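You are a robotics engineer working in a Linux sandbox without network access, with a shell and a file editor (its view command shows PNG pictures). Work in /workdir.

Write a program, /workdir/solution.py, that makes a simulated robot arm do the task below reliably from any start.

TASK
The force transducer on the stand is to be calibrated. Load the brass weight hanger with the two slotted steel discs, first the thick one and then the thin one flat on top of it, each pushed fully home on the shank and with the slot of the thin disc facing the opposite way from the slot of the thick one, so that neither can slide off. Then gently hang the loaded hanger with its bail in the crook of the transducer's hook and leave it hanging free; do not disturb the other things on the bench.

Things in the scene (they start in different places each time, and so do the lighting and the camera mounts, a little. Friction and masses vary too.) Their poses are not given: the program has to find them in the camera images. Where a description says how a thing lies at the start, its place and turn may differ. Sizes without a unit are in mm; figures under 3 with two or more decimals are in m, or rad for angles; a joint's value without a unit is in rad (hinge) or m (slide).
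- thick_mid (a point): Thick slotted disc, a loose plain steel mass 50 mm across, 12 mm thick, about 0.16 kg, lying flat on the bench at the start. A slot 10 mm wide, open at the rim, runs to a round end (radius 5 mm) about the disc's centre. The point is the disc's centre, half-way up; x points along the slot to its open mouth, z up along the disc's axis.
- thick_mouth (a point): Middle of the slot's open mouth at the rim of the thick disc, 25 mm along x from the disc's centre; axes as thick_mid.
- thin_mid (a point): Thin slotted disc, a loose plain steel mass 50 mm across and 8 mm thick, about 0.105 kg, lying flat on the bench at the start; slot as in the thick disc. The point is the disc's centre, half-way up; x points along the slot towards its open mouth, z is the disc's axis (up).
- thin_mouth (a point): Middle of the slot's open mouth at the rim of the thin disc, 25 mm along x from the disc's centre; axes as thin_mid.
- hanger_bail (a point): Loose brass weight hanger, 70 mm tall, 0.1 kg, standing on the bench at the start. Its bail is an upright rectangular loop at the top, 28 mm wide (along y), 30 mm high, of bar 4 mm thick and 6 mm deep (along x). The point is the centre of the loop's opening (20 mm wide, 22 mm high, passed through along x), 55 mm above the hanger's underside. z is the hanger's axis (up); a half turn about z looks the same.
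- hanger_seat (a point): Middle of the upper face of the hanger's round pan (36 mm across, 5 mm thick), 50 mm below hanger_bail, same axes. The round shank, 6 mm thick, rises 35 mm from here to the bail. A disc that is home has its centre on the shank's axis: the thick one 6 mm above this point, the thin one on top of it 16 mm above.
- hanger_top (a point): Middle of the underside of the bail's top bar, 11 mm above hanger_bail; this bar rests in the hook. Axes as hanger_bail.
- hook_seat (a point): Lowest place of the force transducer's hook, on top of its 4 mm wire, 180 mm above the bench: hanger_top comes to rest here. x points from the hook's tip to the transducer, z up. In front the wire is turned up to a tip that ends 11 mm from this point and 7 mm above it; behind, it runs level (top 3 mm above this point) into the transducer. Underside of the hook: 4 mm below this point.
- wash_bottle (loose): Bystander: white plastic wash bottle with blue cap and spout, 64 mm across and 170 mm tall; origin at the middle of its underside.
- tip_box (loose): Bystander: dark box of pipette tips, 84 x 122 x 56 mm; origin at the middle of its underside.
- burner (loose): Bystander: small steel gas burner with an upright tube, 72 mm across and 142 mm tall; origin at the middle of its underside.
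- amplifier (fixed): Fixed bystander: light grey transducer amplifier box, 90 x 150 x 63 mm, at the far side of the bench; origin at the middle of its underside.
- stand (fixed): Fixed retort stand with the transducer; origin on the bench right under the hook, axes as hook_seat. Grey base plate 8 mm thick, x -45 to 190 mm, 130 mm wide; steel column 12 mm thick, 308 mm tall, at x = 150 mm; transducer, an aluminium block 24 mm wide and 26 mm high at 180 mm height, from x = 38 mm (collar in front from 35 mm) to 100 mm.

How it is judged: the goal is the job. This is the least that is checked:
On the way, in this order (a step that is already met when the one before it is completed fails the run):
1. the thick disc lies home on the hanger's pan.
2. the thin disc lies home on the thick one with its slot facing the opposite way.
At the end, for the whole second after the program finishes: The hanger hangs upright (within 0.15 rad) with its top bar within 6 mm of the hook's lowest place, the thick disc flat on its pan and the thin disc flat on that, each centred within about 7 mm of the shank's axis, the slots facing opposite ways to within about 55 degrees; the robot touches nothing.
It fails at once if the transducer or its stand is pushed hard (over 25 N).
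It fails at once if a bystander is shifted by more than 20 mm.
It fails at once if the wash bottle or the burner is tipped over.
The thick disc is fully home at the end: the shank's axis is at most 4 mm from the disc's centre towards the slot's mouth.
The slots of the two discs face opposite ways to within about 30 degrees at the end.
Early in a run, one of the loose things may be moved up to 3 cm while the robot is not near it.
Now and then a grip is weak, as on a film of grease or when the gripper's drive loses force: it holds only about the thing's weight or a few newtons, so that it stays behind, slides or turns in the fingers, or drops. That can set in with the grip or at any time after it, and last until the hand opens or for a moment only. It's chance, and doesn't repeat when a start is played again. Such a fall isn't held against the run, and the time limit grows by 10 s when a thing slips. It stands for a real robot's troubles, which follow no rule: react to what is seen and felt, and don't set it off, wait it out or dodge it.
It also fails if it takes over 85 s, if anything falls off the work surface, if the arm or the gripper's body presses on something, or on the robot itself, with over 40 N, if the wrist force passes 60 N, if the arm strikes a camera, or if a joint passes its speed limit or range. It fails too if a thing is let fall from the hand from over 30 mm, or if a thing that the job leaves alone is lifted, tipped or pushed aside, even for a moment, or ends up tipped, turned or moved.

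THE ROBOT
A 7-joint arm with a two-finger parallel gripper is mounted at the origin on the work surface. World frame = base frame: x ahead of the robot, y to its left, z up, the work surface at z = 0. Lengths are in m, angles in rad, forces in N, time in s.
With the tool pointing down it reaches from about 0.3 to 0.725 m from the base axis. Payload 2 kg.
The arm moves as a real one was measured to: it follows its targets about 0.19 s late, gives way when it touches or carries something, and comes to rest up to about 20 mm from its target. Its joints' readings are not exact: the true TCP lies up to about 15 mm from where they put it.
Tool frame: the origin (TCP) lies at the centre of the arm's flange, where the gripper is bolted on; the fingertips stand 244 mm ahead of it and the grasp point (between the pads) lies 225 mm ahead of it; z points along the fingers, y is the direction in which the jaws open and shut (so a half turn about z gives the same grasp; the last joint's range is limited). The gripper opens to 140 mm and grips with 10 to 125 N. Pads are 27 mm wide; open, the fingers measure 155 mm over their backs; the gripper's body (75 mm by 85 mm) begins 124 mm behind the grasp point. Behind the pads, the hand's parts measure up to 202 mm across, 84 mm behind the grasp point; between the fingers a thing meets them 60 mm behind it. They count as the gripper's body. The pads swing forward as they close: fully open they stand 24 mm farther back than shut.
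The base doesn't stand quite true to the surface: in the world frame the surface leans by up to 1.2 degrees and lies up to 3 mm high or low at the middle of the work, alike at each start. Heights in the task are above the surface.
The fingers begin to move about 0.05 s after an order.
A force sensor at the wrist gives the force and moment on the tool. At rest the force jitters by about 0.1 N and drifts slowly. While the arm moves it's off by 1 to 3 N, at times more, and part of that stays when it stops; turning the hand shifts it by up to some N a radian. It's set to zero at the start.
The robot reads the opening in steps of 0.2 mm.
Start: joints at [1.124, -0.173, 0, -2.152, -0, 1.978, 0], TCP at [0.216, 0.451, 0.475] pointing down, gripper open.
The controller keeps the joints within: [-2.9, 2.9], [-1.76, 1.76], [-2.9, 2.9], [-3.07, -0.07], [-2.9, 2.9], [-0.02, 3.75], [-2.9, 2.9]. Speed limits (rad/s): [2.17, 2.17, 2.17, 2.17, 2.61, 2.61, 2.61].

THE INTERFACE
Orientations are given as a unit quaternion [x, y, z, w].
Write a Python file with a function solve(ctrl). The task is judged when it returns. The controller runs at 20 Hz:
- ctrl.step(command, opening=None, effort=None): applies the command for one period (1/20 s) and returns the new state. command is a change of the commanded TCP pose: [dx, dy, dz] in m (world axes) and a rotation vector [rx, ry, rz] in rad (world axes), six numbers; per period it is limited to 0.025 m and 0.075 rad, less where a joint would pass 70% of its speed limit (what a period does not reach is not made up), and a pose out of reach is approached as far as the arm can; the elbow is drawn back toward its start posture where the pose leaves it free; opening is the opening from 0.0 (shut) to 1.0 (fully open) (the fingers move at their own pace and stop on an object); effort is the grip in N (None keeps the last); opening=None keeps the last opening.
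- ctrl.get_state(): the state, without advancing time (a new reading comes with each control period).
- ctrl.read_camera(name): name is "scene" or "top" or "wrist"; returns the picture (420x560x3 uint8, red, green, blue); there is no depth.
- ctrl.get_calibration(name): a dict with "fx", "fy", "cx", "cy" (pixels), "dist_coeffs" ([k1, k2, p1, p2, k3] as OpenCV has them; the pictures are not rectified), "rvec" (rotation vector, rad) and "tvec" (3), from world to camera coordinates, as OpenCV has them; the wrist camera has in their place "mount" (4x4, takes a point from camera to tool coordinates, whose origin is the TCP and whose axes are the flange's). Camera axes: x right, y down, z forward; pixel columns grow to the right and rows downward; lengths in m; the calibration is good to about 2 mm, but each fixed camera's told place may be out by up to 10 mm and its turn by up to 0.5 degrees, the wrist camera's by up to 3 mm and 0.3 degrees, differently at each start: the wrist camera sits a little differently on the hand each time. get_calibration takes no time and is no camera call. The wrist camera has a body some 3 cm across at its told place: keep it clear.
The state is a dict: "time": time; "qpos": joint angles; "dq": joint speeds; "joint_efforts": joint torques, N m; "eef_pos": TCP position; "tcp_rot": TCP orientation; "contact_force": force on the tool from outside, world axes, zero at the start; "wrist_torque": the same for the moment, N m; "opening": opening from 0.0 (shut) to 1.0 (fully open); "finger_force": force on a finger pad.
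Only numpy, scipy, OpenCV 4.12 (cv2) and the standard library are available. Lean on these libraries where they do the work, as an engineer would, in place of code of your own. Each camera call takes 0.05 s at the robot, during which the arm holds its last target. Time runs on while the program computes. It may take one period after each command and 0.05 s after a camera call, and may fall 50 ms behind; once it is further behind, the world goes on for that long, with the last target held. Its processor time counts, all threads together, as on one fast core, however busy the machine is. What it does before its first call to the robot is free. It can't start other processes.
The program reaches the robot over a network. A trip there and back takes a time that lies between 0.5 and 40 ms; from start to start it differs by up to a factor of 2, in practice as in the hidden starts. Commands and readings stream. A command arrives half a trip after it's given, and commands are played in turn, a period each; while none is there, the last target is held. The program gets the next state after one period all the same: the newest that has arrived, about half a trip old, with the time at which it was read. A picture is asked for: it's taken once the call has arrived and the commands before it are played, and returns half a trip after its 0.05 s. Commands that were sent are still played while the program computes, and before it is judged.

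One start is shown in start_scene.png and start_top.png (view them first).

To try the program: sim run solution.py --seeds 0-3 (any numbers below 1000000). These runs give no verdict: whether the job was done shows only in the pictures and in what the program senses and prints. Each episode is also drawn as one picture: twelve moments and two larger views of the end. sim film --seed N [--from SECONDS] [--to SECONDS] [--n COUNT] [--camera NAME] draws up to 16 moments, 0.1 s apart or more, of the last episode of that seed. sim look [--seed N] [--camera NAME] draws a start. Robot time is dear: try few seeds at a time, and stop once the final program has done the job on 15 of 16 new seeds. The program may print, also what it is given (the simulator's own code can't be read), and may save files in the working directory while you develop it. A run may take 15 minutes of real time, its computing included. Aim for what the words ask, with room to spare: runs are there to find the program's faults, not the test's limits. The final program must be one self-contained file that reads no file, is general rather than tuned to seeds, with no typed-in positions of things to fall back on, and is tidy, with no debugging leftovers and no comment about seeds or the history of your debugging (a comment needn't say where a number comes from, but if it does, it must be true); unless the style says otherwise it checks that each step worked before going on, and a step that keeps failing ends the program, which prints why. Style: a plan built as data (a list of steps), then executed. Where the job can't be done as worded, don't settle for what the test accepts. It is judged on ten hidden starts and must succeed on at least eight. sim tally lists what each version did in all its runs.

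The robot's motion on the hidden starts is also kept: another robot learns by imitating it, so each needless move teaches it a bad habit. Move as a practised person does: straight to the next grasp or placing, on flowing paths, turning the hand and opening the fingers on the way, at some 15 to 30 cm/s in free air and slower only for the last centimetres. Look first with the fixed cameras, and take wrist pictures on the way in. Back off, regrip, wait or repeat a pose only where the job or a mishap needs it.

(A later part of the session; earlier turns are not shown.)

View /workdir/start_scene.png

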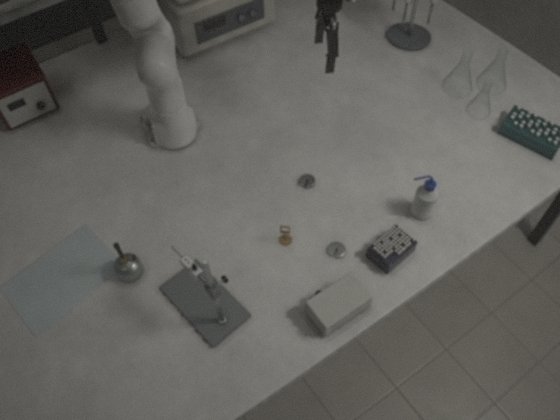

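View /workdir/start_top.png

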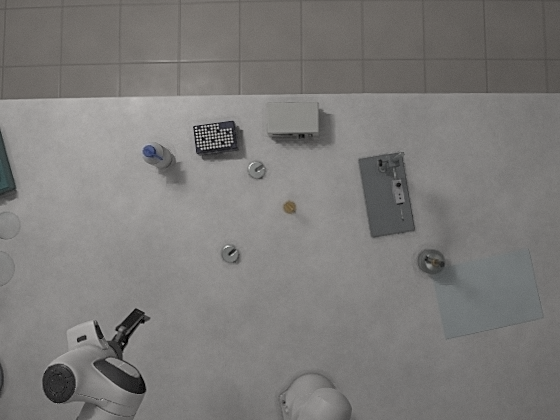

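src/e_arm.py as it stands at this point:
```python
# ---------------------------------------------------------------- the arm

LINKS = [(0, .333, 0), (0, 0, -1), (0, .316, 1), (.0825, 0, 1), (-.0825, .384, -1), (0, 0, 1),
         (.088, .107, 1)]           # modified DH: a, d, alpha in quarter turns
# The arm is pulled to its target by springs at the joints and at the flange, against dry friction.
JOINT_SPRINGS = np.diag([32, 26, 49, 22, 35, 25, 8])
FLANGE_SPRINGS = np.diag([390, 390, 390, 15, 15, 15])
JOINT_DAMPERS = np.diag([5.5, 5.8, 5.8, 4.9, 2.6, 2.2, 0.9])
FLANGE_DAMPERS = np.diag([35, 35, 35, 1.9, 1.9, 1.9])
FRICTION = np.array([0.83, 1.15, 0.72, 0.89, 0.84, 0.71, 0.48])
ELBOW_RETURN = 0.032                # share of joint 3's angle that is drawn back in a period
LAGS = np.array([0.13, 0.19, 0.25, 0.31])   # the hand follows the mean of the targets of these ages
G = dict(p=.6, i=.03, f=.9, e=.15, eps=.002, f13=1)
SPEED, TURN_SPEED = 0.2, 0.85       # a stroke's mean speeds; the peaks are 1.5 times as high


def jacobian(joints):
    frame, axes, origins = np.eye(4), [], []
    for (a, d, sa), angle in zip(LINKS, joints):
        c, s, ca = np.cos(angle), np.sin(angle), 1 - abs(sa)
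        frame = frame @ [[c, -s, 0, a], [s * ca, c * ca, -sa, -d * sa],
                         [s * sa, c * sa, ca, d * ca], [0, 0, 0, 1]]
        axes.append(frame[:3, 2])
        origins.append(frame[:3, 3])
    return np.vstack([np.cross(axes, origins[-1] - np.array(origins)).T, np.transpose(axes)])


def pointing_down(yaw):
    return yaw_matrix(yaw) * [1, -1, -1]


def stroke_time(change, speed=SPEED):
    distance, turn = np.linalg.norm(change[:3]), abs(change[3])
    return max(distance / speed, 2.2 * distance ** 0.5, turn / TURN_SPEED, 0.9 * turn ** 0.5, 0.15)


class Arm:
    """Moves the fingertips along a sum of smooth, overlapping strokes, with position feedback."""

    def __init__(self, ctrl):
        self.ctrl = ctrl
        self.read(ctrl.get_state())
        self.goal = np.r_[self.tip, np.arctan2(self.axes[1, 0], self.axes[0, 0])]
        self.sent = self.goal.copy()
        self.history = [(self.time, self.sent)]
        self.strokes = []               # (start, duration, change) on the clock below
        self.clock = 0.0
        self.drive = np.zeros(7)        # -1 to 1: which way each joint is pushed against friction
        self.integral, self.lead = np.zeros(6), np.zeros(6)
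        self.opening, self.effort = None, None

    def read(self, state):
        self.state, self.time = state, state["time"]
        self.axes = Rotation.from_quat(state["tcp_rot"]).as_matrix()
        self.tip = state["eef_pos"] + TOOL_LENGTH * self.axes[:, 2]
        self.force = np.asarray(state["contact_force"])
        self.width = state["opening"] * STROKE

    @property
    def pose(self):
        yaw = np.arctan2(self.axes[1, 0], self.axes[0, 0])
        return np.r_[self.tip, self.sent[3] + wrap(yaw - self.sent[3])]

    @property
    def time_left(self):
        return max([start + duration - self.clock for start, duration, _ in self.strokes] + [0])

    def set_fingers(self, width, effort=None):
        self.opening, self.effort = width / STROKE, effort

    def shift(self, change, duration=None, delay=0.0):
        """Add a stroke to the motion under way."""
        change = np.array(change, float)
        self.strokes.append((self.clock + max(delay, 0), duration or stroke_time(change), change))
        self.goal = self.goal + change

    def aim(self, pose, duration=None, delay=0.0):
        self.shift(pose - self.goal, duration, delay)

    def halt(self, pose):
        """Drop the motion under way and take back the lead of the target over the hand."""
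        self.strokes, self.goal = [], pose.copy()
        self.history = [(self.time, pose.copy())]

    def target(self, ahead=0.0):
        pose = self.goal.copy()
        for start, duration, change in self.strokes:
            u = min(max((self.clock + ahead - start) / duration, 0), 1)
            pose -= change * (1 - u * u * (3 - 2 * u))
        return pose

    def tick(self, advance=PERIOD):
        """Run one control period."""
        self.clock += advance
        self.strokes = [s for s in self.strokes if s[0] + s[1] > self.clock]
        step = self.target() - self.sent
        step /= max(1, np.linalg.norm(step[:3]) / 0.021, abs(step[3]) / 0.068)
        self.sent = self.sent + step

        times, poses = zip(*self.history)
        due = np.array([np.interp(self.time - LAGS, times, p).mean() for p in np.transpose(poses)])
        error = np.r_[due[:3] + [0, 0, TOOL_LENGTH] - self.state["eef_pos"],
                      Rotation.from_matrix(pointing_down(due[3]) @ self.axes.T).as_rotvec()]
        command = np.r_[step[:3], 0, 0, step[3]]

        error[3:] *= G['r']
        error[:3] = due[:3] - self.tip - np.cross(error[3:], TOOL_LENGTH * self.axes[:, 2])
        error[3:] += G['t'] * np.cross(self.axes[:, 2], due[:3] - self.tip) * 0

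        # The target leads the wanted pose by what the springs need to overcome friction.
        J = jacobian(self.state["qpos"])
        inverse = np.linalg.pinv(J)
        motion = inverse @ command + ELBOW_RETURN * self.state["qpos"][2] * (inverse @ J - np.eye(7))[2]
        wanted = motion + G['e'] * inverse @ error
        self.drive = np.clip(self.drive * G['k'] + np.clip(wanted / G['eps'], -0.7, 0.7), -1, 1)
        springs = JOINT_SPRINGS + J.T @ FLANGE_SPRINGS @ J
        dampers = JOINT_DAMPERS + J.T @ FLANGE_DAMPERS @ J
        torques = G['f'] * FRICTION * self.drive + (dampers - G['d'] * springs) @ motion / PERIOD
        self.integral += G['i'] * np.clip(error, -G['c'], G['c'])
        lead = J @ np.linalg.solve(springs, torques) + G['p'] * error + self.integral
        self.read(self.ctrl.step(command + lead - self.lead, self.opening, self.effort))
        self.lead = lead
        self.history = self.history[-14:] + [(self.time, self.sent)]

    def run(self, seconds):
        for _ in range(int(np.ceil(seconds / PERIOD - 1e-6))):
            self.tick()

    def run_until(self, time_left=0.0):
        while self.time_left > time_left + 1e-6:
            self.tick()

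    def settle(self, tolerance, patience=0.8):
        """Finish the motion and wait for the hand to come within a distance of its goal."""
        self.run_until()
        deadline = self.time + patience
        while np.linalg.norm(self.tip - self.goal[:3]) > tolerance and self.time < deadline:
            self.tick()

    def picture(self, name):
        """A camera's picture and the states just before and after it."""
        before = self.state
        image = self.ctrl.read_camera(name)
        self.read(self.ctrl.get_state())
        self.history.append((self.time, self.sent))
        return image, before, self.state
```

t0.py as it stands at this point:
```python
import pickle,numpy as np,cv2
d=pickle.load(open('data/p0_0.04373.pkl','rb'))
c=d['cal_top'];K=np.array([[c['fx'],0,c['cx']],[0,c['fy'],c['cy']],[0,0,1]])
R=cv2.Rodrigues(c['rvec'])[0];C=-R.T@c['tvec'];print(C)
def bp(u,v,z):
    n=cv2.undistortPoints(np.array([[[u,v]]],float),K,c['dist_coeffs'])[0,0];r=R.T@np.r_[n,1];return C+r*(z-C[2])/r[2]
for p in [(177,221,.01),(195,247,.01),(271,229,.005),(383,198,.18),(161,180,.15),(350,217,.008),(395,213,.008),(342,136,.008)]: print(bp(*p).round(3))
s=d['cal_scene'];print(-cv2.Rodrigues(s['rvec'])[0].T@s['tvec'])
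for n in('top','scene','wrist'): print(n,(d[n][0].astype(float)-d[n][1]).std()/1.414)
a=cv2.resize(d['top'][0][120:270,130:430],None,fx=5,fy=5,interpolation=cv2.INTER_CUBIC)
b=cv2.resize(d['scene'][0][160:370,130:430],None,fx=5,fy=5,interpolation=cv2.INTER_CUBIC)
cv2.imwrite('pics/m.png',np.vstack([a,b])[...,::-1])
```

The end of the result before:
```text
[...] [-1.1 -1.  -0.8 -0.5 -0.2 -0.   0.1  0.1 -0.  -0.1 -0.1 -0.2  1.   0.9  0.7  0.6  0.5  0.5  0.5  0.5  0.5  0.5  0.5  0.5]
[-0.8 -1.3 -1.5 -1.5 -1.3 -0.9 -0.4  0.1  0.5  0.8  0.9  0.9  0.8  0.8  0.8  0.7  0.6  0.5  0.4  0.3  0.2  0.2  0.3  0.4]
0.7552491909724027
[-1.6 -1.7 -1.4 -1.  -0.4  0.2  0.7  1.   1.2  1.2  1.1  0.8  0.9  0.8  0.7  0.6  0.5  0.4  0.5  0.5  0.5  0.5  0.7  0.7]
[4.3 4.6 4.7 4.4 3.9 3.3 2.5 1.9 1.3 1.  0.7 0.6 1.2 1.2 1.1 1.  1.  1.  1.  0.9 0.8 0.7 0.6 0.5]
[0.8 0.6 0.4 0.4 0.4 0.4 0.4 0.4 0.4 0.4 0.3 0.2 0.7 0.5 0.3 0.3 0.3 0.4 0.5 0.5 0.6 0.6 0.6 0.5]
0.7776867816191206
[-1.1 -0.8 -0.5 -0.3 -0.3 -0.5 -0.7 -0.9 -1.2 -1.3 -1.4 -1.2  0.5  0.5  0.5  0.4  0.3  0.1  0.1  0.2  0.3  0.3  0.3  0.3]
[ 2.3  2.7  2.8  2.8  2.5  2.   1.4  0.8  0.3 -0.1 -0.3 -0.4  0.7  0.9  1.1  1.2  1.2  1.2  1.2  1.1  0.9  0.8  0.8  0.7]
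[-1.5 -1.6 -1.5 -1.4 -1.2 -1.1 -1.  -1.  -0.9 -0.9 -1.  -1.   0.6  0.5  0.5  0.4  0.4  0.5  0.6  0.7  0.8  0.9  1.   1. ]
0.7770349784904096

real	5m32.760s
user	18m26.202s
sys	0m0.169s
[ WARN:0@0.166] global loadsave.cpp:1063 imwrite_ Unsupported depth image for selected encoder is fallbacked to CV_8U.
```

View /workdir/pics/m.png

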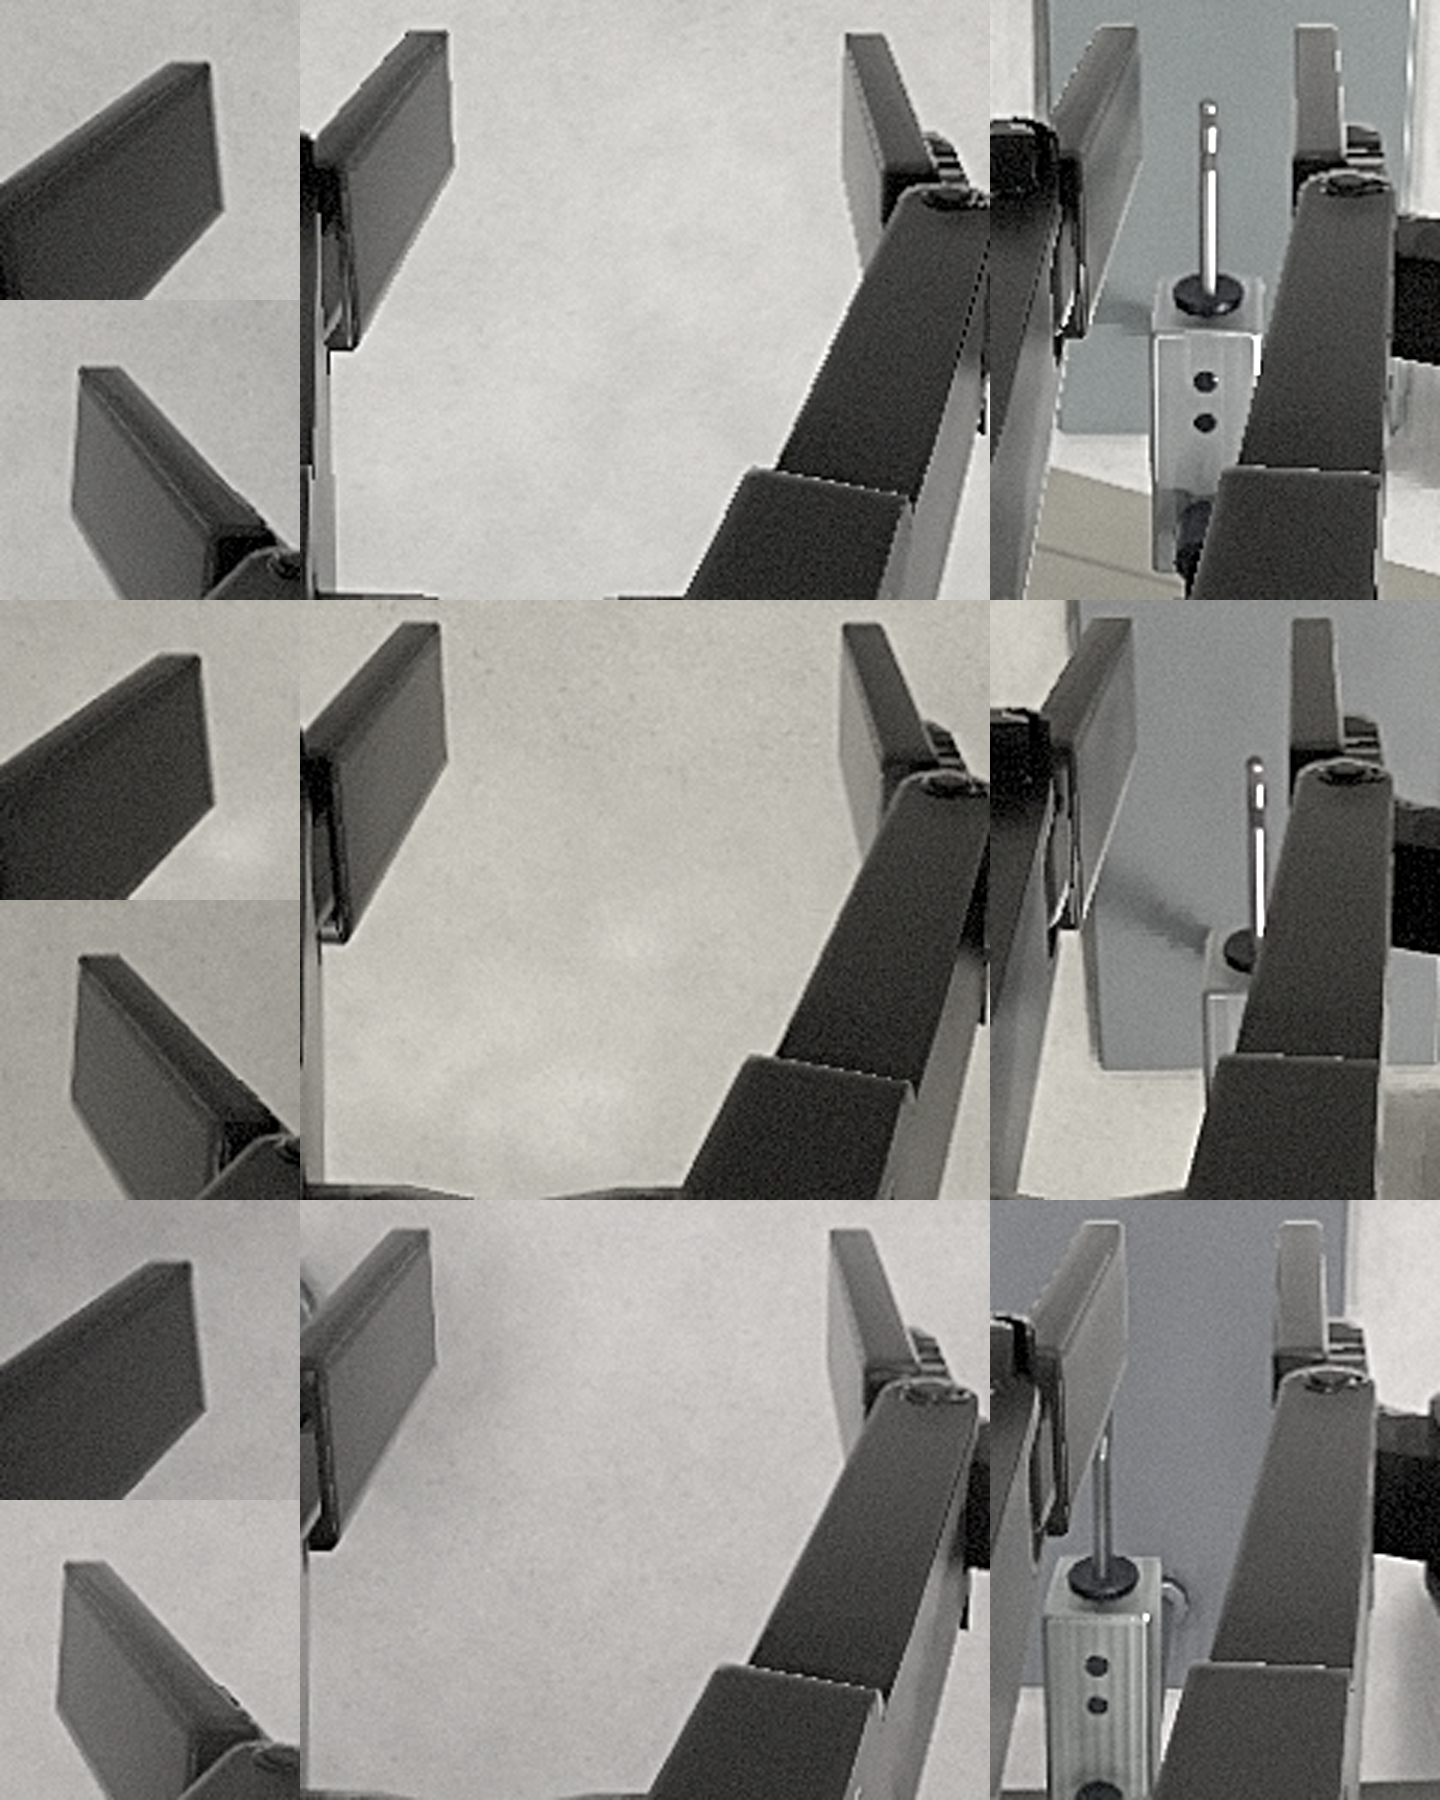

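```bash
cd /workdir; python3 - <<'E'
p='/workdir/src/e_arm.py';s=open(p).read()
a=s.index("LAGS =");b=s.index("SPEED, TURN")
s=s[:a]+'''DAMPING_LAG = 0.13                  # the lag, in s, to which all directions are evened out
LAGS = np.array([0.17, 0.21, 0.25, 0.29])   # the hand follows the mean of the targets of these ages
GAIN, INTEGRAL_GAIN, TURN_GAIN = 0.4, 0.058, 0.45
'''+s[b:]
a=s.index("        times, poses = zip");b=s.index("    def run(self")
s=s[:a]+'''        command = np.r_[step[:3], 0, 0, step[3]]
        lead = self.needed_lead(command)
        self.read(self.ctrl.step(command + lead - self.lead, self.opening, self.effort))
        self.lead = lead
        self.history = self.history[-14:] + [(self.time, self.sent)]

    @property
    def due(self):
        """The pose that the hand should have by now."""
        times, poses = zip(*self.history)
        return np.array([np.interp(self.time - LAGS, times, p).mean() for p in np.transpose(poses)])

    def needed_lead(self, command):
        """How far the flange's target must lead the wanted pose for the fingertips to keep to it."""
        due = self.due
        turn = TURN_GAIN * Rotation.from_matrix(pointing_down(due[3]) @ self.axes.T).as_rotvec()
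        error = np.r_[due[:3] - self.tip - np.cross(turn, TOOL_LENGTH * self.axes[:, 2]), turn]
        self.integral += INTEGRAL_GAIN * np.clip(error, -0.008, 0.008)

        joints = self.state["qpos"]
        J = jacobian(joints)
        inverse = np.linalg.pinv(J)
        motion = inverse @ command + ELBOW_RETURN * joints[2] * (inverse @ J - np.eye(7))[2]
        urge = (motion + 0.18 * inverse @ error) / 0.0022
        self.drive = np.clip(0.95 * self.drive + np.clip(urge, -0.7, 0.7), -1, 1)
        springs = JOINT_SPRINGS + J.T @ FLANGE_SPRINGS @ J
        dampers = JOINT_DAMPERS + J.T @ FLANGE_DAMPERS @ J
        torques = 0.95 * FRICTION * self.drive + (dampers - DAMPING_LAG * springs) @ motion / PERIOD
        return J @ np.linalg.solve(springs, torques) + GAIN * error + self.integral

'''+s[b:]
s=s.replace("        self.sent = self.sent + step\n\n","        self.sent = self.sent + step\n")
open(p,'w').write(s)
E
cat > src/d_fit.py <<'E'
# ---------------------------------------------------------------- outlines in wrist pictures

def box(x, y, z):
    """The corners of a box, given by its three ranges in mm."""
    return np.array(list(itertools.product(x, y, z))) * MM


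def cylinder(radius, ends, count=24):
    """Points round both ends of an upright cylinder, given in mm."""
    ring = radius * heading(np.arange(count) * 2 * np.pi / count)
    return np.vstack([np.c_[ring, np.full(count, end)] for end in ends]) * MM


def level_rod(radius, ends, height):
    return cylinder(radius, ends, 16)[:, [2, 0, 1]] + [0, 0, height * MM]


BAIL = [box((-2.8, 2.8), (-13.8, 13.8), (40.2, 43.8)), box((-2.8, 2.8), (-13.8, 13.8), (66.2, 69.8)),
        box((-2.8, 2.8), (-13.8, -10.2), (42, 68)), box((-2.8, 2.8), (10.2, 13.8), (42, 68))]
HANGER = BAIL + [cylinder(3, (5, 41), 12), cylinder(18, (0.3, 4.7))]
BASE_PLATE = [box((-45, 190), (-65, 65), (0.5, 7.5))]
TRANSDUCER = [level_rod(2, (-8, 35), 181), level_rod(8, (35, 38), 181),
              box((38, 100), (-12, 12), (193, 193.5))]


def pad_setback(width):
    """How much farther back the pads stand at an opening than when shut (links of 100 mm)."""
    return 0.1 * (np.sqrt(1 - 0.05 ** 2) - np.sqrt(1 - (width / 0.2 - 0.05) ** 2))


def mirrored(parts):
    return parts + [part * [1, -1, 1] for part in parts]


def pad_parts(width):
    half, tip = width / 2 / MM, (TOOL_LENGTH - pad_setback(width)) / MM
    return mirrored([box((-13.5, 13.5), (half, half + 7.5), (tip - 66, tip))])


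def link_parts(width):
    """The fingers behind the pads, in the tool frame."""
    half, tip = width / 2 / MM, (TOOL_LENGTH - pad_setback(width)) / MM
    knuckle = box((-15, 15), (half + 8, half + 44), (tip - 72,))
    middle = box((-19, 19), (half / 2 + 7, half / 2 + 55), (tip / 2,))
    return mirrored([np.vstack([knuckle, middle * [0.8, 1, 1]]),
                     np.vstack([middle, box((-19, 19), (5, 65), (70,))]),
                     box((-14, 14), (half + 1, half + 16), (tip - 75, tip - 55))])


def silhouette(parts, spacing=2.5):
    """A function giving the outline of convex parts in a view: own points and image normals."""
    def outline(view, pose):
        points, normals, owners, hulls = [], [], [], []
        for index, part in enumerate(parts):
            pixels = view.project(placed(part, pose))
            first = cv2.convexHull(np.float32(pixels), returnPoints=False).ravel()
            second = np.roll(first, -1)
            sides = pixels[second] - pixels[first]
            lengths = np.linalg.norm(sides, axis=1) + 1e-9
            outward = sides[:, ::-1] * [1, -1] / lengths[:, None]
            along = np.interp(np.arange(0, lengths.sum() - 1e-6, spacing),
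                              np.r_[0, lengths.cumsum()], np.arange(len(first) + 1))
            side, share = along.astype(int), along[:, None] % 1
            points.append(part[first[side]] * (1 - share) + part[second[side]] * share)
            normals.append(outward[side])
            owners += [index] * len(side)
            hulls.append((outward, (outward * pixels[first]).sum(1)))
        points, normals, owners = np.vstack(points), np.vstack(normals), np.array(owners)
        beside = view.project(placed(points, pose)) + 2 * normals
        keep = np.all([((beside @ outward.T - limits).max(1) > 0) | (owners == index)
                       for index, (outward, limits) in enumerate(hulls)], axis=0)
        return points[keep], normals[keep]
    return outline


def disc_face(view, pose):
    """The outline of a disc's upper face, in the form that silhouette's functions give."""
    flat, angles = disc_outline()
    points = np.c_[flat, np.zeros(len(flat))]
    along = np.c_[heading(angles + np.pi / 2), np.zeros(len(flat))] * MM
    tangents = view.project(placed(points + along, pose)) - view.project(placed(points, pose))
    return points, tangents[:, ::-1] * [-1, 1] / np.linalg.norm(tangents, axis=1)[:, None]


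@dataclass
class Fit:
    pose: np.ndarray
    support: float      # share of the outline in sight that lies on edges
    in_sight: float     # share of the outline that is in sight


class Edges:
    """The gradient of one channel of a view, to which outlines are fitted."""

    def __init__(self, view, channel, faint, falling=False):
        """With falling set, only edges count across which the channel falls towards the outside."""
        self.view, self.faint, self.falling = view, faint, falling
        self.gradient = cv2.merge([cv2.Scharr(channel, cv2.CV_32F, *order, scale=1 / 32) * view.clear
                                   for order in ((1, 0), (0, 1))])

    @classmethod
    def of_shade(cls, view, dark_inside=False):
        return cls(view, -np.log(np.maximum(grey(view.rgb), 0) + 15), 0.05, dark_inside)

    @classmethod
    def of_brass(cls, view):
        return cls(view, cv2.GaussianBlur(warmth(view.rgb), (0, 0), 0.7), 0.04, True)

    def strength(self, pixels, normals):
        """Edge strength from 0 to 1 at (n, m, 2) pixels across n normals."""
        across = np.einsum("nmk,nk->nm", sample(self.gradient, pixels), np.float32(normals))
        across = np.maximum(-across, 0) if self.falling else abs(across)
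        return across / (across + self.faint)

    def search(self, outline, pose, reach, count):
        """The best (score, pose) among level shifts of a pose."""
        points, normals = outline(self.view, pose)
        world = placed(points, pose)
        shifts = np.c_[grid(0, reach, count), np.zeros(count * count)]
        moves = self.view.project(world.mean(0) + shifts) - self.view.project(world.mean(0))
        scores = self.strength(self.view.project(world)[:, None] + moves, normals).mean(0)
        return scores.max(), pose + np.r_[shifts[scores.argmax()], 0]

    def fit(self, outline, guess, spread, reaches=(4, 3, 2, 2)):
        """Pull an outline onto the edges near it; spread is the guess's uncertainty."""
        pose, view = guess.copy(), self.view
        for reach in reaches:
            points, normals = outline(view, pose)
            pixels = view.project(placed(points, pose))
            offsets = np.arange(-reach, reach + 0.1, 0.25)
            profile = self.strength(pixels[:, None] + offsets[:, None] * normals[:, None], normals)
            profile *= 1 - 0.2 * (offsets / reach) ** 2
            height = profile.max(1)
            crest = np.maximum(profile - 0.8 * height[:, None], 1e-9)
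            crest *= abs(offsets - offsets[profile.argmax(1), None]) < 1.3
            miss = crest @ offsets / crest.sum(1)
            seen = sample(view.clear, (pixels + normals)[None])[0] > 0.99
            slopes = np.stack([((view.project(placed(points, pose + nudge)) - pixels) * normals).sum(1)
                               for nudge in np.diag(spread) * 0.01], 1) / 0.01
            step = np.zeros(4)
            for _ in range(4):
                weights = seen * height ** 2 / (1 + ((miss - slopes @ step) / (0.3 * reach)) ** 2)
                step = np.linalg.solve(slopes.T * weights @ slopes + np.eye(4),
                                       slopes.T @ (weights * miss) + (guess - pose) / spread)
            pose += step * spread
        on_edge = seen & (height > 0.3) & (abs(miss - slopes @ step) < 1.2)
        return Fit(pose, on_edge.sum() / max(seen.sum(), 1), seen.mean())


class WristCamera:
    def __init__(self, cal):
        self.lens = Lens(cal)
        self.mount = np.array(cal["mount"], float)

    def tool_view(self, image, parts):
        """A view in the tool frame, with the given parts of the hand masked."""
        view = View(self.lens.undistort(image), self.lens.K, self.mount[:3, :3], self.mount[:3, 3])
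        cv2.rectangle(view.clear, (0, 0), (559, 419), 0, 7)
        hide(view, parts)
        return view

    def calibrate(self, image, width):
        """Correct the told mount, so that the pads are where the picture shows them."""
        edges = Edges.of_shade(self.tool_view(image, link_parts(width)), dark_inside=True)
        pads = silhouette(pad_parts(width))
        fit = edges.fit(pads, edges.search(pads, np.zeros(4), 5 * MM, 11)[1], [3 * MM] * 3 + [0.004])
        if fit.support > 0.6:
            seen = np.eye(4)
            seen[:3] = np.c_[yaw_matrix(fit.pose[3]), fit.pose[:3]]
            self.mount = np.linalg.inv(seen) @ self.mount
        return fit

    def view(self, image, before, after):
        """A view in the world, from a picture and the robot's states round it."""
        view = self.tool_view(image, pad_parts(after["opening"] * STROKE)
                              + link_parts(after["opening"] * STROKE))
        share = 1 - PICTURE_AGE / max(after["time"] - before["time"], PERIOD)
        start, end = Rotation.from_quat([before["tcp_rot"], after["tcp_rot"]])
        axes = (start * (start.inv() * end) ** share).as_matrix()
        flange = before["eef_pos"] + share * (after["eef_pos"] - before["eef_pos"])
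        view.hand = (flange + TOOL_LENGTH * axes[:, 2], axes)
        view.axes, view.centre = axes @ view.axes, flange + axes @ view.centre
        return view


def hide(view, parts):
    """Mask what convex parts cover in a view."""
    for part in parts:
        hull = cv2.convexHull(np.int32(np.rint(view.project(part))))
        cv2.fillConvexPoly(view.clear, hull, 0)
        cv2.polylines(view.clear, [hull], True, 0, 4)


def see_disc(view, guess, reach, z_spread):
    """Fit a disc's upper face, whatever its turn, within reach of a guess."""
    chart = Chart(view, guess[:3], reach + DISC_RADIUS + 6 * MM, 1.25 * MM)
    allowed = chart.distance_from(guess[:2]) < reach
    _, rough = find_discs(chart, allowed, 2)[0]
    return Edges.of_shade(view).fit(disc_face, rough, [5 * MM, 5 * MM, z_spread, 0.15])


def wall_profile(view, face, depths):
    """How sharply the picture brightens outwards under the rim of a disc, at each depth."""
    away = view.centre - face[:3]
    angles = np.arctan2(away[1], away[0]) + np.linspace(-0.9, 0.9, 40)
    angles = angles[abs(wrap(angles - face[3])) > 0.3]
    rim = face[:3] + np.c_[heading(angles) * DISC_RADIUS, np.zeros(len(angles))]
    pixels = view.project(rim[:, None] - np.outer(depths, [0, 0, 1]))
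    return sample(grey(view.rgb), pixels)


def see_hanger(view, guess, reach, z_spread, yaws):
    """Fit the empty hanger within reach of a guess, trying the given turns."""
    chart = Chart(view, guess[:3] + [0, 0, PAN_TOP], reach + PAN_RADIUS + 15 * MM, 1.5 * MM)
    warm = warmth(chart.rgb)
    brass = np.clip((warm - np.median(warm)) / 0.12, 0, 1)
    score = chart.spot_mean(brass, PAN_RADIUS) * (chart.distance_from(guess[:2]) < reach)
    xy = chart.xy(cv2.minMaxLoc(score)[3])
    edges, outline = Edges.of_brass(view), silhouette(HANGER)
    _, rough = max((edges.search(outline, np.r_[xy, guess[2], yaw], 2.4 * MM, 5) for yaw in yaws),
                   key=lambda item: item[0])
    return edges.fit(outline, rough, [5 * MM, 5 * MM, z_spread, 0.3])


E
sed -i 's/^REACH = .*/&\nPICTURE_AGE = 0.05                  # how much older a picture is than the state that follows it/' src/a_head.py
sed -i 's/^    clear: np.ndarray = .*/&\n    hand: tuple = None      # for a wrist picture, the fingertips and the tool axes at that moment/' src/b_vision.py
cat > lib.py <<'E'
import pickle,time,glob
exec(''.join(open(f).read() for f in sorted(glob.glob('src/*.py'))))
np.set_printoptions(precision=1,suppress=True,linewidth=200)
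def tile(view,outline,pose,r=60,k=3,txt=''):
    P,N=outline(view,pose);px=view.project(placed(P,pose));c=np.rint(px.mean(0)).clip([0,0],[560,420])
    im=cv2.warpAffine(view.rgb*(.6+.4*view.clear[...,None])*1.3,np.array([[k,0,k*(r-c[0])],[0,k,k*(r-c[1])]],float),(int(2*r*k),int(2*r*k)),flags=cv2.INTER_CUBIC).clip(0,255).astype('u1')
    for p in (px-c+r)*k: cv2.circle(im,np.rint(p).astype(int),1,(0,255,0),-1)
    cv2.putText(im,txt,(2,14),0,.5,(255,0,0));return im
def sheet(T,n=5):
    T=T+[T[0]*0]*(-len(T)%n);cv2.imwrite('pics/m.png',np.vstack([np.hstack(T[i:i+n]) for i in range(0,len(T),n)])[...,::-1])
E
cat > t10.py <<'E'
from lib import *
T=[]
for f in sorted(glob.glob('data/p2_*')):
    d=pickle.load(open(f,'rb'));W=WristCamera(d['cal']['wrist']);P=[p for p in d['pics'] if p[0]=='wrist']
    ft=W.calibrate(P[0][2],.14);print(f,ft.pose*1e3,ft.support)
    v=W.view(*P[8][2:]);T.append(cv2.resize((v.rgb*(1+np.array([.8,0,0])*(1-v.clear[...,None]))).clip(0,255).astype('u1')[60:,60:420],(360,360)))
    for name,g in(('d0',d['ds'][0]),('d1',d['ds'][1]),('h',d['h']),('s',d['st'])):
      for p in P:
        v=W.view(*p[2:]);px=v.project(g[:3])
        if not(40<px[0]<520 and 40<px[1]<380 and p[1].startswith(name)): continue
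        t=time.time()
        if name=='h': ft=see_hanger(v,g,.05,.02,np.arange(9)*np.pi/9);o=silhouette(HANGER)
        elif name=='s':
            e=Edges.of_shade(v);o=silhouette(BASE_PLATE);ft=e.fit(o,e.search(o,g,.025,26)[1],[.01,.01,.02,.03])
            if '!' in p[1]:
                print('plate',ft.pose*1e3,ft.support);o=silhouette(TRANSDUCER);ft=e.fit(o,e.search(o,ft.pose,.01,27)[1],[.005,.005,.001,.003])
        else: ft=see_disc(v,g,.05,.02);o=disc_face
        print(name,p[1],'%.2f'%p[4]['time'],ft.pose*1e3,'%.2f %.2f'%(ft.support,ft.in_sight),'v',(p[4]['eef_pos']-p[3]['eef_pos'])/(p[4]['time']-p[3]['time'])*1e3,'%.3f z%.0f %.0fms'%(p[4]['time']-p[3]['time'],v.centre[2]*1e3,(time.time()-t)*1e3));last=tile(v,o,ft.pose)
      T.append(last)
sheet(T)
E
python3 t10.py
```

View /workdir/pics/m.png

```text
data/p2_0.02951.pkl [ 2.9 -0.2 -2.1  8.3] 0.5843373493975904
d0 d0 2.11 [ 600.   401.    13.3 6178.5] 1.00 0.08 v [241.6 -45.2 -57.9] 0.092 z397 14ms
d0 d0 2.50 [ 602.9  353.    19.  3036.5] 1.00 0.22 v [226.3 -44.7 -58.8] 0.092 z372 11ms
d0 d0 2.89 [ 610.1  356.    13.5 3449.6] 0.99 1.00 v [150.7 -27.4 -33.2] 0.092 z349 11ms
d0 d0! 3.29 [ 609.9  356.5   11.9 3433.1] 1.00 1.00 v [47.1 -0.4 -5.3] 0.100 z341 11ms
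d0 d0 3.69 [ 608.8  356.1   10.  3578.9] 0.94 1.00 v [-33.3  39.2 -25.7] 0.100 z341 11ms
d0 d0! 4.63 [ 609.4  356.5   12.2 3439.1] 1.00 1.00 v [-35.8  33.6  20.9] 0.092 z320 11ms
d1 d1 5.62 [ 483.6  208.    12.  3919.1] 0.90 1.00 v [-171.8 -186.4  -17.7] 0.092 z349 11ms
d1 d1 6.02 [ 484.7  207.7   17.4 3874.5] 0.93 1.00 v [-171.4 -174.8   -7.4] 0.100 z348 10ms
d1 d1! 6.22 [ 487.5  210.    15.2 3906.9] 0.99 1.00 v [-92.6 -72.6   6.4] 0.100 z348 11ms
d1 d1 6.61 [ 487.5  210.4   15.2 3907.1] 0.97 1.00 v [ 18.3  46.7 -76.4] 0.092 z340 11ms
d1 d1! 7.80 [ 486.5  210.8   15.4 3835.1] 0.92 1.00 v [-12.8   7.3  13.9] 0.092 z271 10ms
h h 8.79 [ 591.5   75.9   -0.6 2456.6] 0.98 0.44 v [ 109.3 -239.7  -27.8] 0.100 z356 13ms
h h 9.19 [ 590.2   79.2   -0.1 2425.3] 0.95 1.00 v [ 113.6 -114.2  -36. ] 0.100 z338 12ms
h h! 10.13 [ 587.    79.8    5.1 2452.5] 0.98 0.96 v [ -0.5 -39.9  19.7] 0.092 z336 12ms
s s 11.42 [ 688.8 -209.8   -0.3  291.2] 0.98 0.32 v [  89.6 -222.7  -63.1] 0.092 z459 8ms
s s 11.82 [ 688.4 -208.8   -0.   295.6] 0.91 0.52 v [  90.6 -251.6   -8.3] 0.100 z442 10ms
s s 12.22 [ 691.7 -209.5    2.1  296.5] 0.79 0.51 v [  64.9 -164.7   19.4] 0.100 z442 8ms
plate [ 688.8 -201.3    2.1  285.9] 0.8926174496644296
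s s! 13.36 [ 690.9 -197.6    1.8  289. ] 0.97 0.72 v [-35.5 -16.6  -4.2] 0.092 z448 14ms
data/p2_0.04616.pkl [ 1.7  0.4 -3.8  1.9] 0.621301775147929
d0 d0 2.01 [546.9 276.2  16.4 723.6] 0.97 0.83 v [ 213.7 -113.2  -33.3] 0.075 z385 11ms
d0 d0 2.39 [548.8 274.7  13.1 837.6] 1.00 0.46 v [189.7 -90.4 -71.5] 0.083 z365 11ms
d0 d0 2.77 [548.7 276.    5.4 709.9] 0.92 1.00 v [104.2 -47.7 -36.6] 0.083 z343 11ms
d0 d0! 2.96 [547.8 276.5   4.9 818.5] 0.99 1.00 v [ 46.1 -21.9 -16.6] 0.083 z338 11ms
d0 d0 3.33 [547.2 276.4   4.9 700. ] 0.94 1.00 v [-33.5  47.4 -92.4] 0.075 z331 10ms
d0 d0! 4.52 [546.2 277.3   8.1 715.8] 0.94 1.00 v [  2.4 -17.6   5. ] 0.083 z270 11ms
d1 d1 5.10 [ 529.   174.    14.6 4021. ] 1.00 1.00 v [  -1.1 -109.1  195.8] 0.083 z310 12ms
d1 d1 5.47 [ 530.2  174.3    8.4 3928.5] 0.99 1.00 v [ -28.8 -211.3   -3.3] 0.075 z354 11ms
d1 d1! 5.71 [ 530.9  175.2    4.5 4059.8] 0.93 1.00 v [-31.2 -87.9 -23.5] 0.083 z351 11ms
d1 d1 6.09 [ 531.1  176.1    3.7 3965.8] 0.99 1.00 v [ -32.6   44.5 -112.9] 0.083 z334 11ms
d1 d1! 7.28 [ 529.7  176.5    6.2 4051.7] 0.94 1.00 v [ -7.5 -12.6  -6.7] 0.083 z270 11ms
h h 7.85 [ 524.3  102.8    2.7 2782.9] 0.94 1.00 v [-18.6 -82.7 186.8] 0.075 z305 13ms
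h h! 9.08 [ 524.5  102.     4.5 2766.4] 0.96 1.00 v [  8.  -11.6   8.3] 0.083 z329 13ms
s s 9.97 [ 552.  -120.7    4.2    9. ] 0.99 0.46 v [ -25.8 -148.1  157.6] 0.083 z446 10ms
s s 10.34 [ 554.5 -119.5   -1.7   15.7] 0.88 0.76 v [  -8.3 -279.6  -48.9] 0.075 z456 8ms
s s 10.72 [ 553.4 -119.4    1.8   17.5] 0.96 0.73 v [ -11.3 -221.2  -29.8] 0.083 z445 8ms
plate [ 548.4 -117.     2.    16.2] 0.8986486486486487
s s! 11.86 [ 553.8 -113.5    1.7   17.4] 0.93 0.51 v [ -8.4 -37.9   1.2] 0.083 z440 14ms
data/p2_0.07068.pkl [ 3.   2.4 -2.9  0.6] 0.6242424242424243
d0 d0 0.85 [ 409.2  347.6   18.3 5860.2] 0.96 1.00 v [ 33.7 -22.4 -19.5] 0.075 z450 11ms
d0 d0 1.23 [ 408.8  347.3   18.8 5881.8] 0.97 1.00 v [ 79.3 -33.5 -55.8] 0.075 z436 11ms
d0 d0 1.60 [ 409.2  346.7   10.9 5422.9] 0.67 0.67 v [106.2 -55.2 -56.3] 0.075 z417 10ms
d0 d0 1.98 [ 409.9  347.6   15.7 5796.2] 0.97 0.51 v [111.9 -57.3 -68. ] 0.075 z395 10ms
d0 d0 2.35 [ 408.8  347.9   17.8 5911.8] 0.97 1.00 v [ 97.7 -51.  -64.2] 0.075 z370 10ms
d0 d0 2.73 [ 408.8  348.    17.1 5934.6] 0.99 1.00 v [ 69.5 -32.8 -27.3] 0.075 z352 10ms
d0 d0! 3.10 [ 409.1  347.7   15.9 5872.7] 0.97 1.00 v [ 25.8  -5.2 -21.3] 0.075 z343 11ms
d0 d0 3.48 [ 408.6  348.4   17.8 5863.1] 0.97 1.00 v [ -8.6  22.7 -65.4] 0.075 z333 10ms
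d0 d0! 4.41 [ 408.3  348.1   15.2 5874.1] 0.99 1.00 v [-32.3  11.8  -2.8] 0.083 z322 11ms
d1 d1 5.76 [ 595.8  188.    20.8 2553.2] 0.96 1.00 v [ 220.5 -126.5   -5.1] 0.083 z343 11ms
d1 d1! 6.14 [ 595.7  185.3   11.9 2518.3] 0.99 1.00 v [104.2 -54.5  -2.5] 0.083 z339 11ms
d1 d1 6.53 [ 594.1  186.6   12.  2521.3] 1.00 0.96 v [-28.7  61.3 -90.4] 0.083 z332 10ms
d1 d1! 7.71 [ 597.2  189.4   14.5 2604.6] 0.66 0.82 v [ -5.9 -13.8   2.7] 0.083 z272 11ms
h h 8.29 [ 472.3  113.6    2.  2367.7] 0.91 0.52 v [-59.3 -55.7 187.2] 0.083 z310 14ms
h h 8.68 [ 472.3  112.4   -1.7 1980.9] 1.00 1.00 v [-206.6 -166.6  -17.2] 0.083 z349 13ms
h h! 9.86 [ 477.2  115.5    0.2 1985.1] 1.00 1.00 v [ 51.1 -13.4  -4.3] 0.083 z331 12ms
s s 11.51 [ 623.  -101.6   -0.5  -34.3] 0.20 0.28 v [ 158.1 -221.5   -0.3] 0.083 z442 8ms
s s 11.89 [ 670.6 -117.8   -2.5  -39.9] 0.56 0.35 v [ 126.7 -185.7    2.8] 0.083 z438 8ms
s s 12.27 [ 665.4 -138.2    5.6  -44.7] 0.51 0.54 v [ 61.6 -90.7   8.6] 0.075 z439 8ms
plate [ 665.7 -131.8    5.2  -45.2] 0.4513888888888889
s s! 13.24 [ 660.9 -141.2    5.2  -45. ] 0.54 0.71 v [-31.  -10.9  -5.6] 0.075 z445 14ms
```

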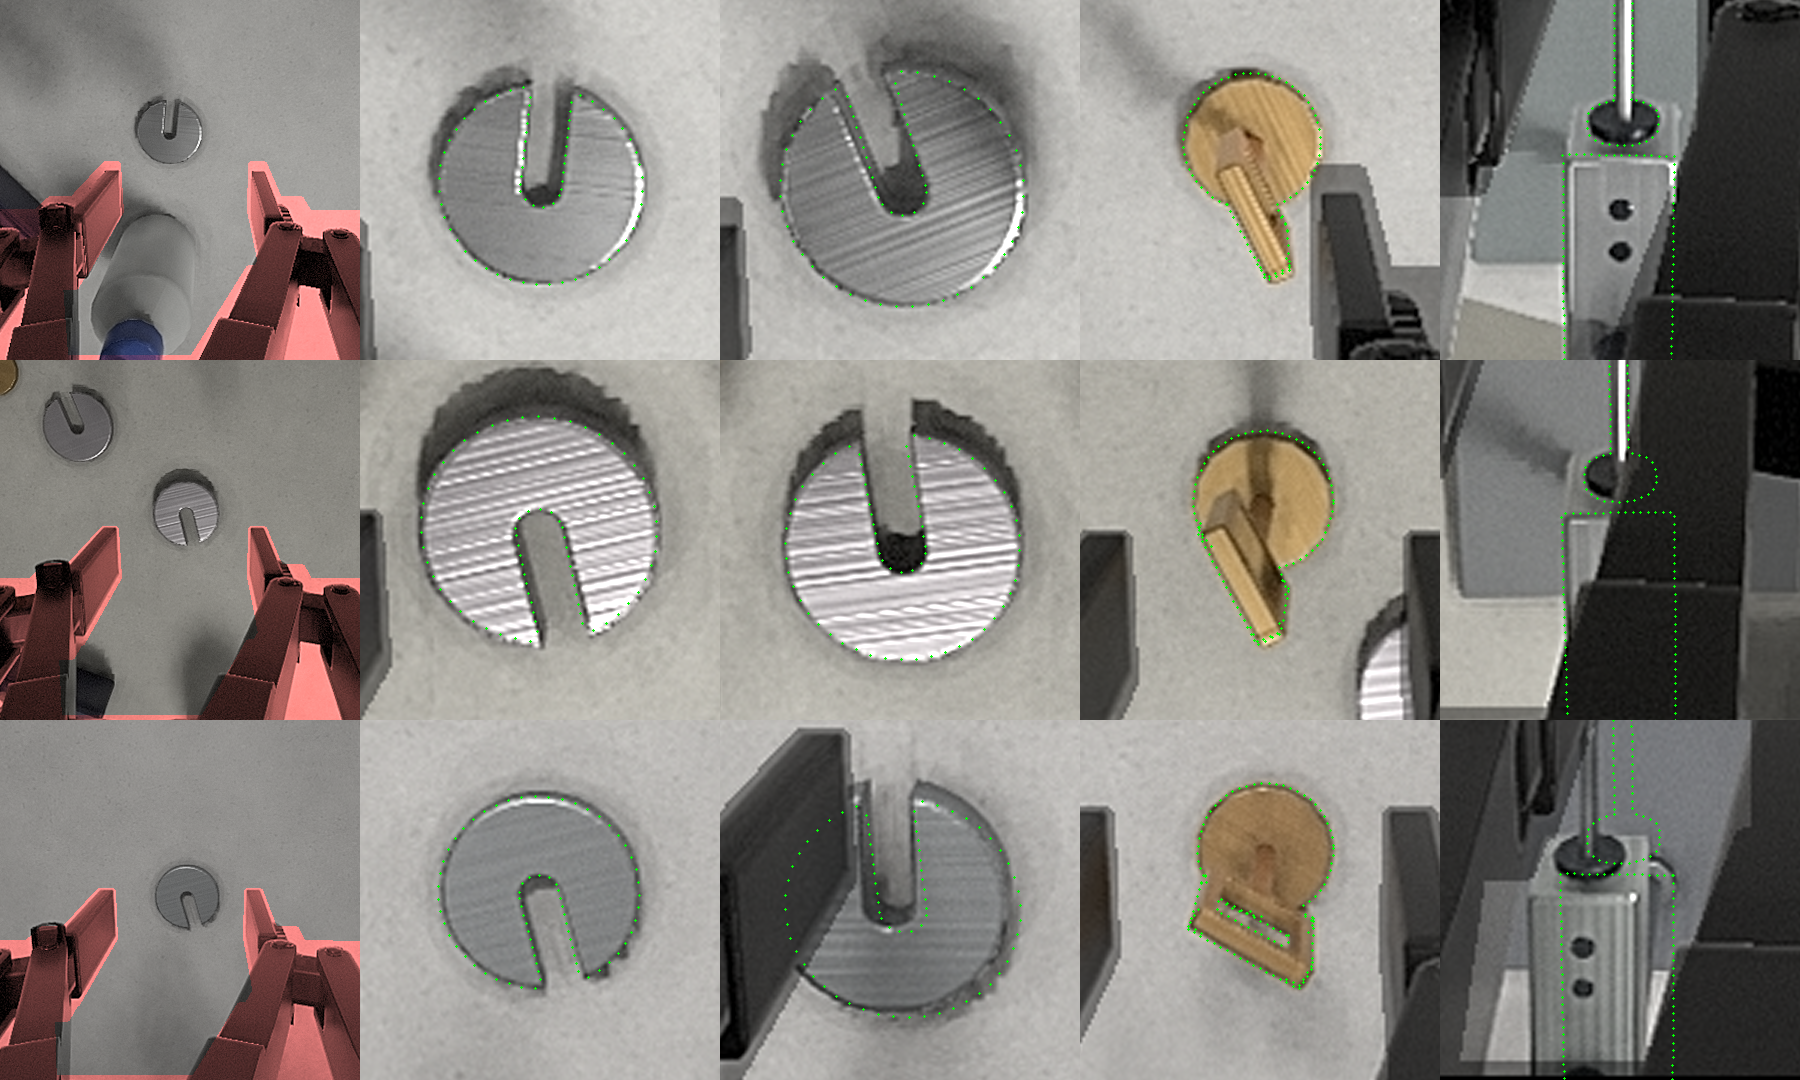

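```bash
cd /workdir; cat > t11.py <<'E'
from lib import *
rows=[];T=[]
for f in sorted(glob.glob('data/p2_*')):
    d=pickle.load(open(f,'rb'));W=WristCamera(d['cal']['wrist']);P=[p for p in d['pics'] if p[0]=='wrist']
    v=W.tool_view(P[0][2],link_parts(.14));ft=W.calibrate(P[0][2],.14)
    for part in pad_parts(.14): T.append(tile(v,silhouette([part]),ft.pose,50,3))
    for g in d['ds']:
      r=[]
      for p in P:
        v=W.view(*p[2:]);px=v.project(g[:3])
        if not(30<px[0]<530 and 30<px[1]<390): continue
        ft=see_disc(v,g,.05,.02)
        if ft.in_sight<.9: continue
        w=wall_profile(v,ft.pose,np.linspace(-8,24,161)*MM).T;w=cv2.resize(w,(60,161));m=w.mean(1)
        im=np.dstack([np.hstack([w*1.5,np.full((161,60),255)])]*3).clip(0,255).astype('u1')
        for y in(40,80,100):cv2.line(im,(60,y),(120,y),(0,200,0))
        cv2.polylines(im,[np.c_[90+np.gradient(m)*12,np.arange(161)].astype('i4')],False,(255,0,0))
        a=v.centre-ft.pose[:3];cv2.putText(im,'%.2f'%(np.linalg.norm(v.project(ft.pose[:3])-v.project(ft.pose[:3]-[0,0,.004]))),(62,12),0,.4,(0,0,255));r.append(im)
      rows.append(np.hstack((r+[r[0]*0]*15)[:15]))
cv2.imwrite('pics/m.png',np.vstack([np.hstack(T)]+rows)[...,::-1])
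E
python3 t11.py
```

View /workdir/pics/m.png

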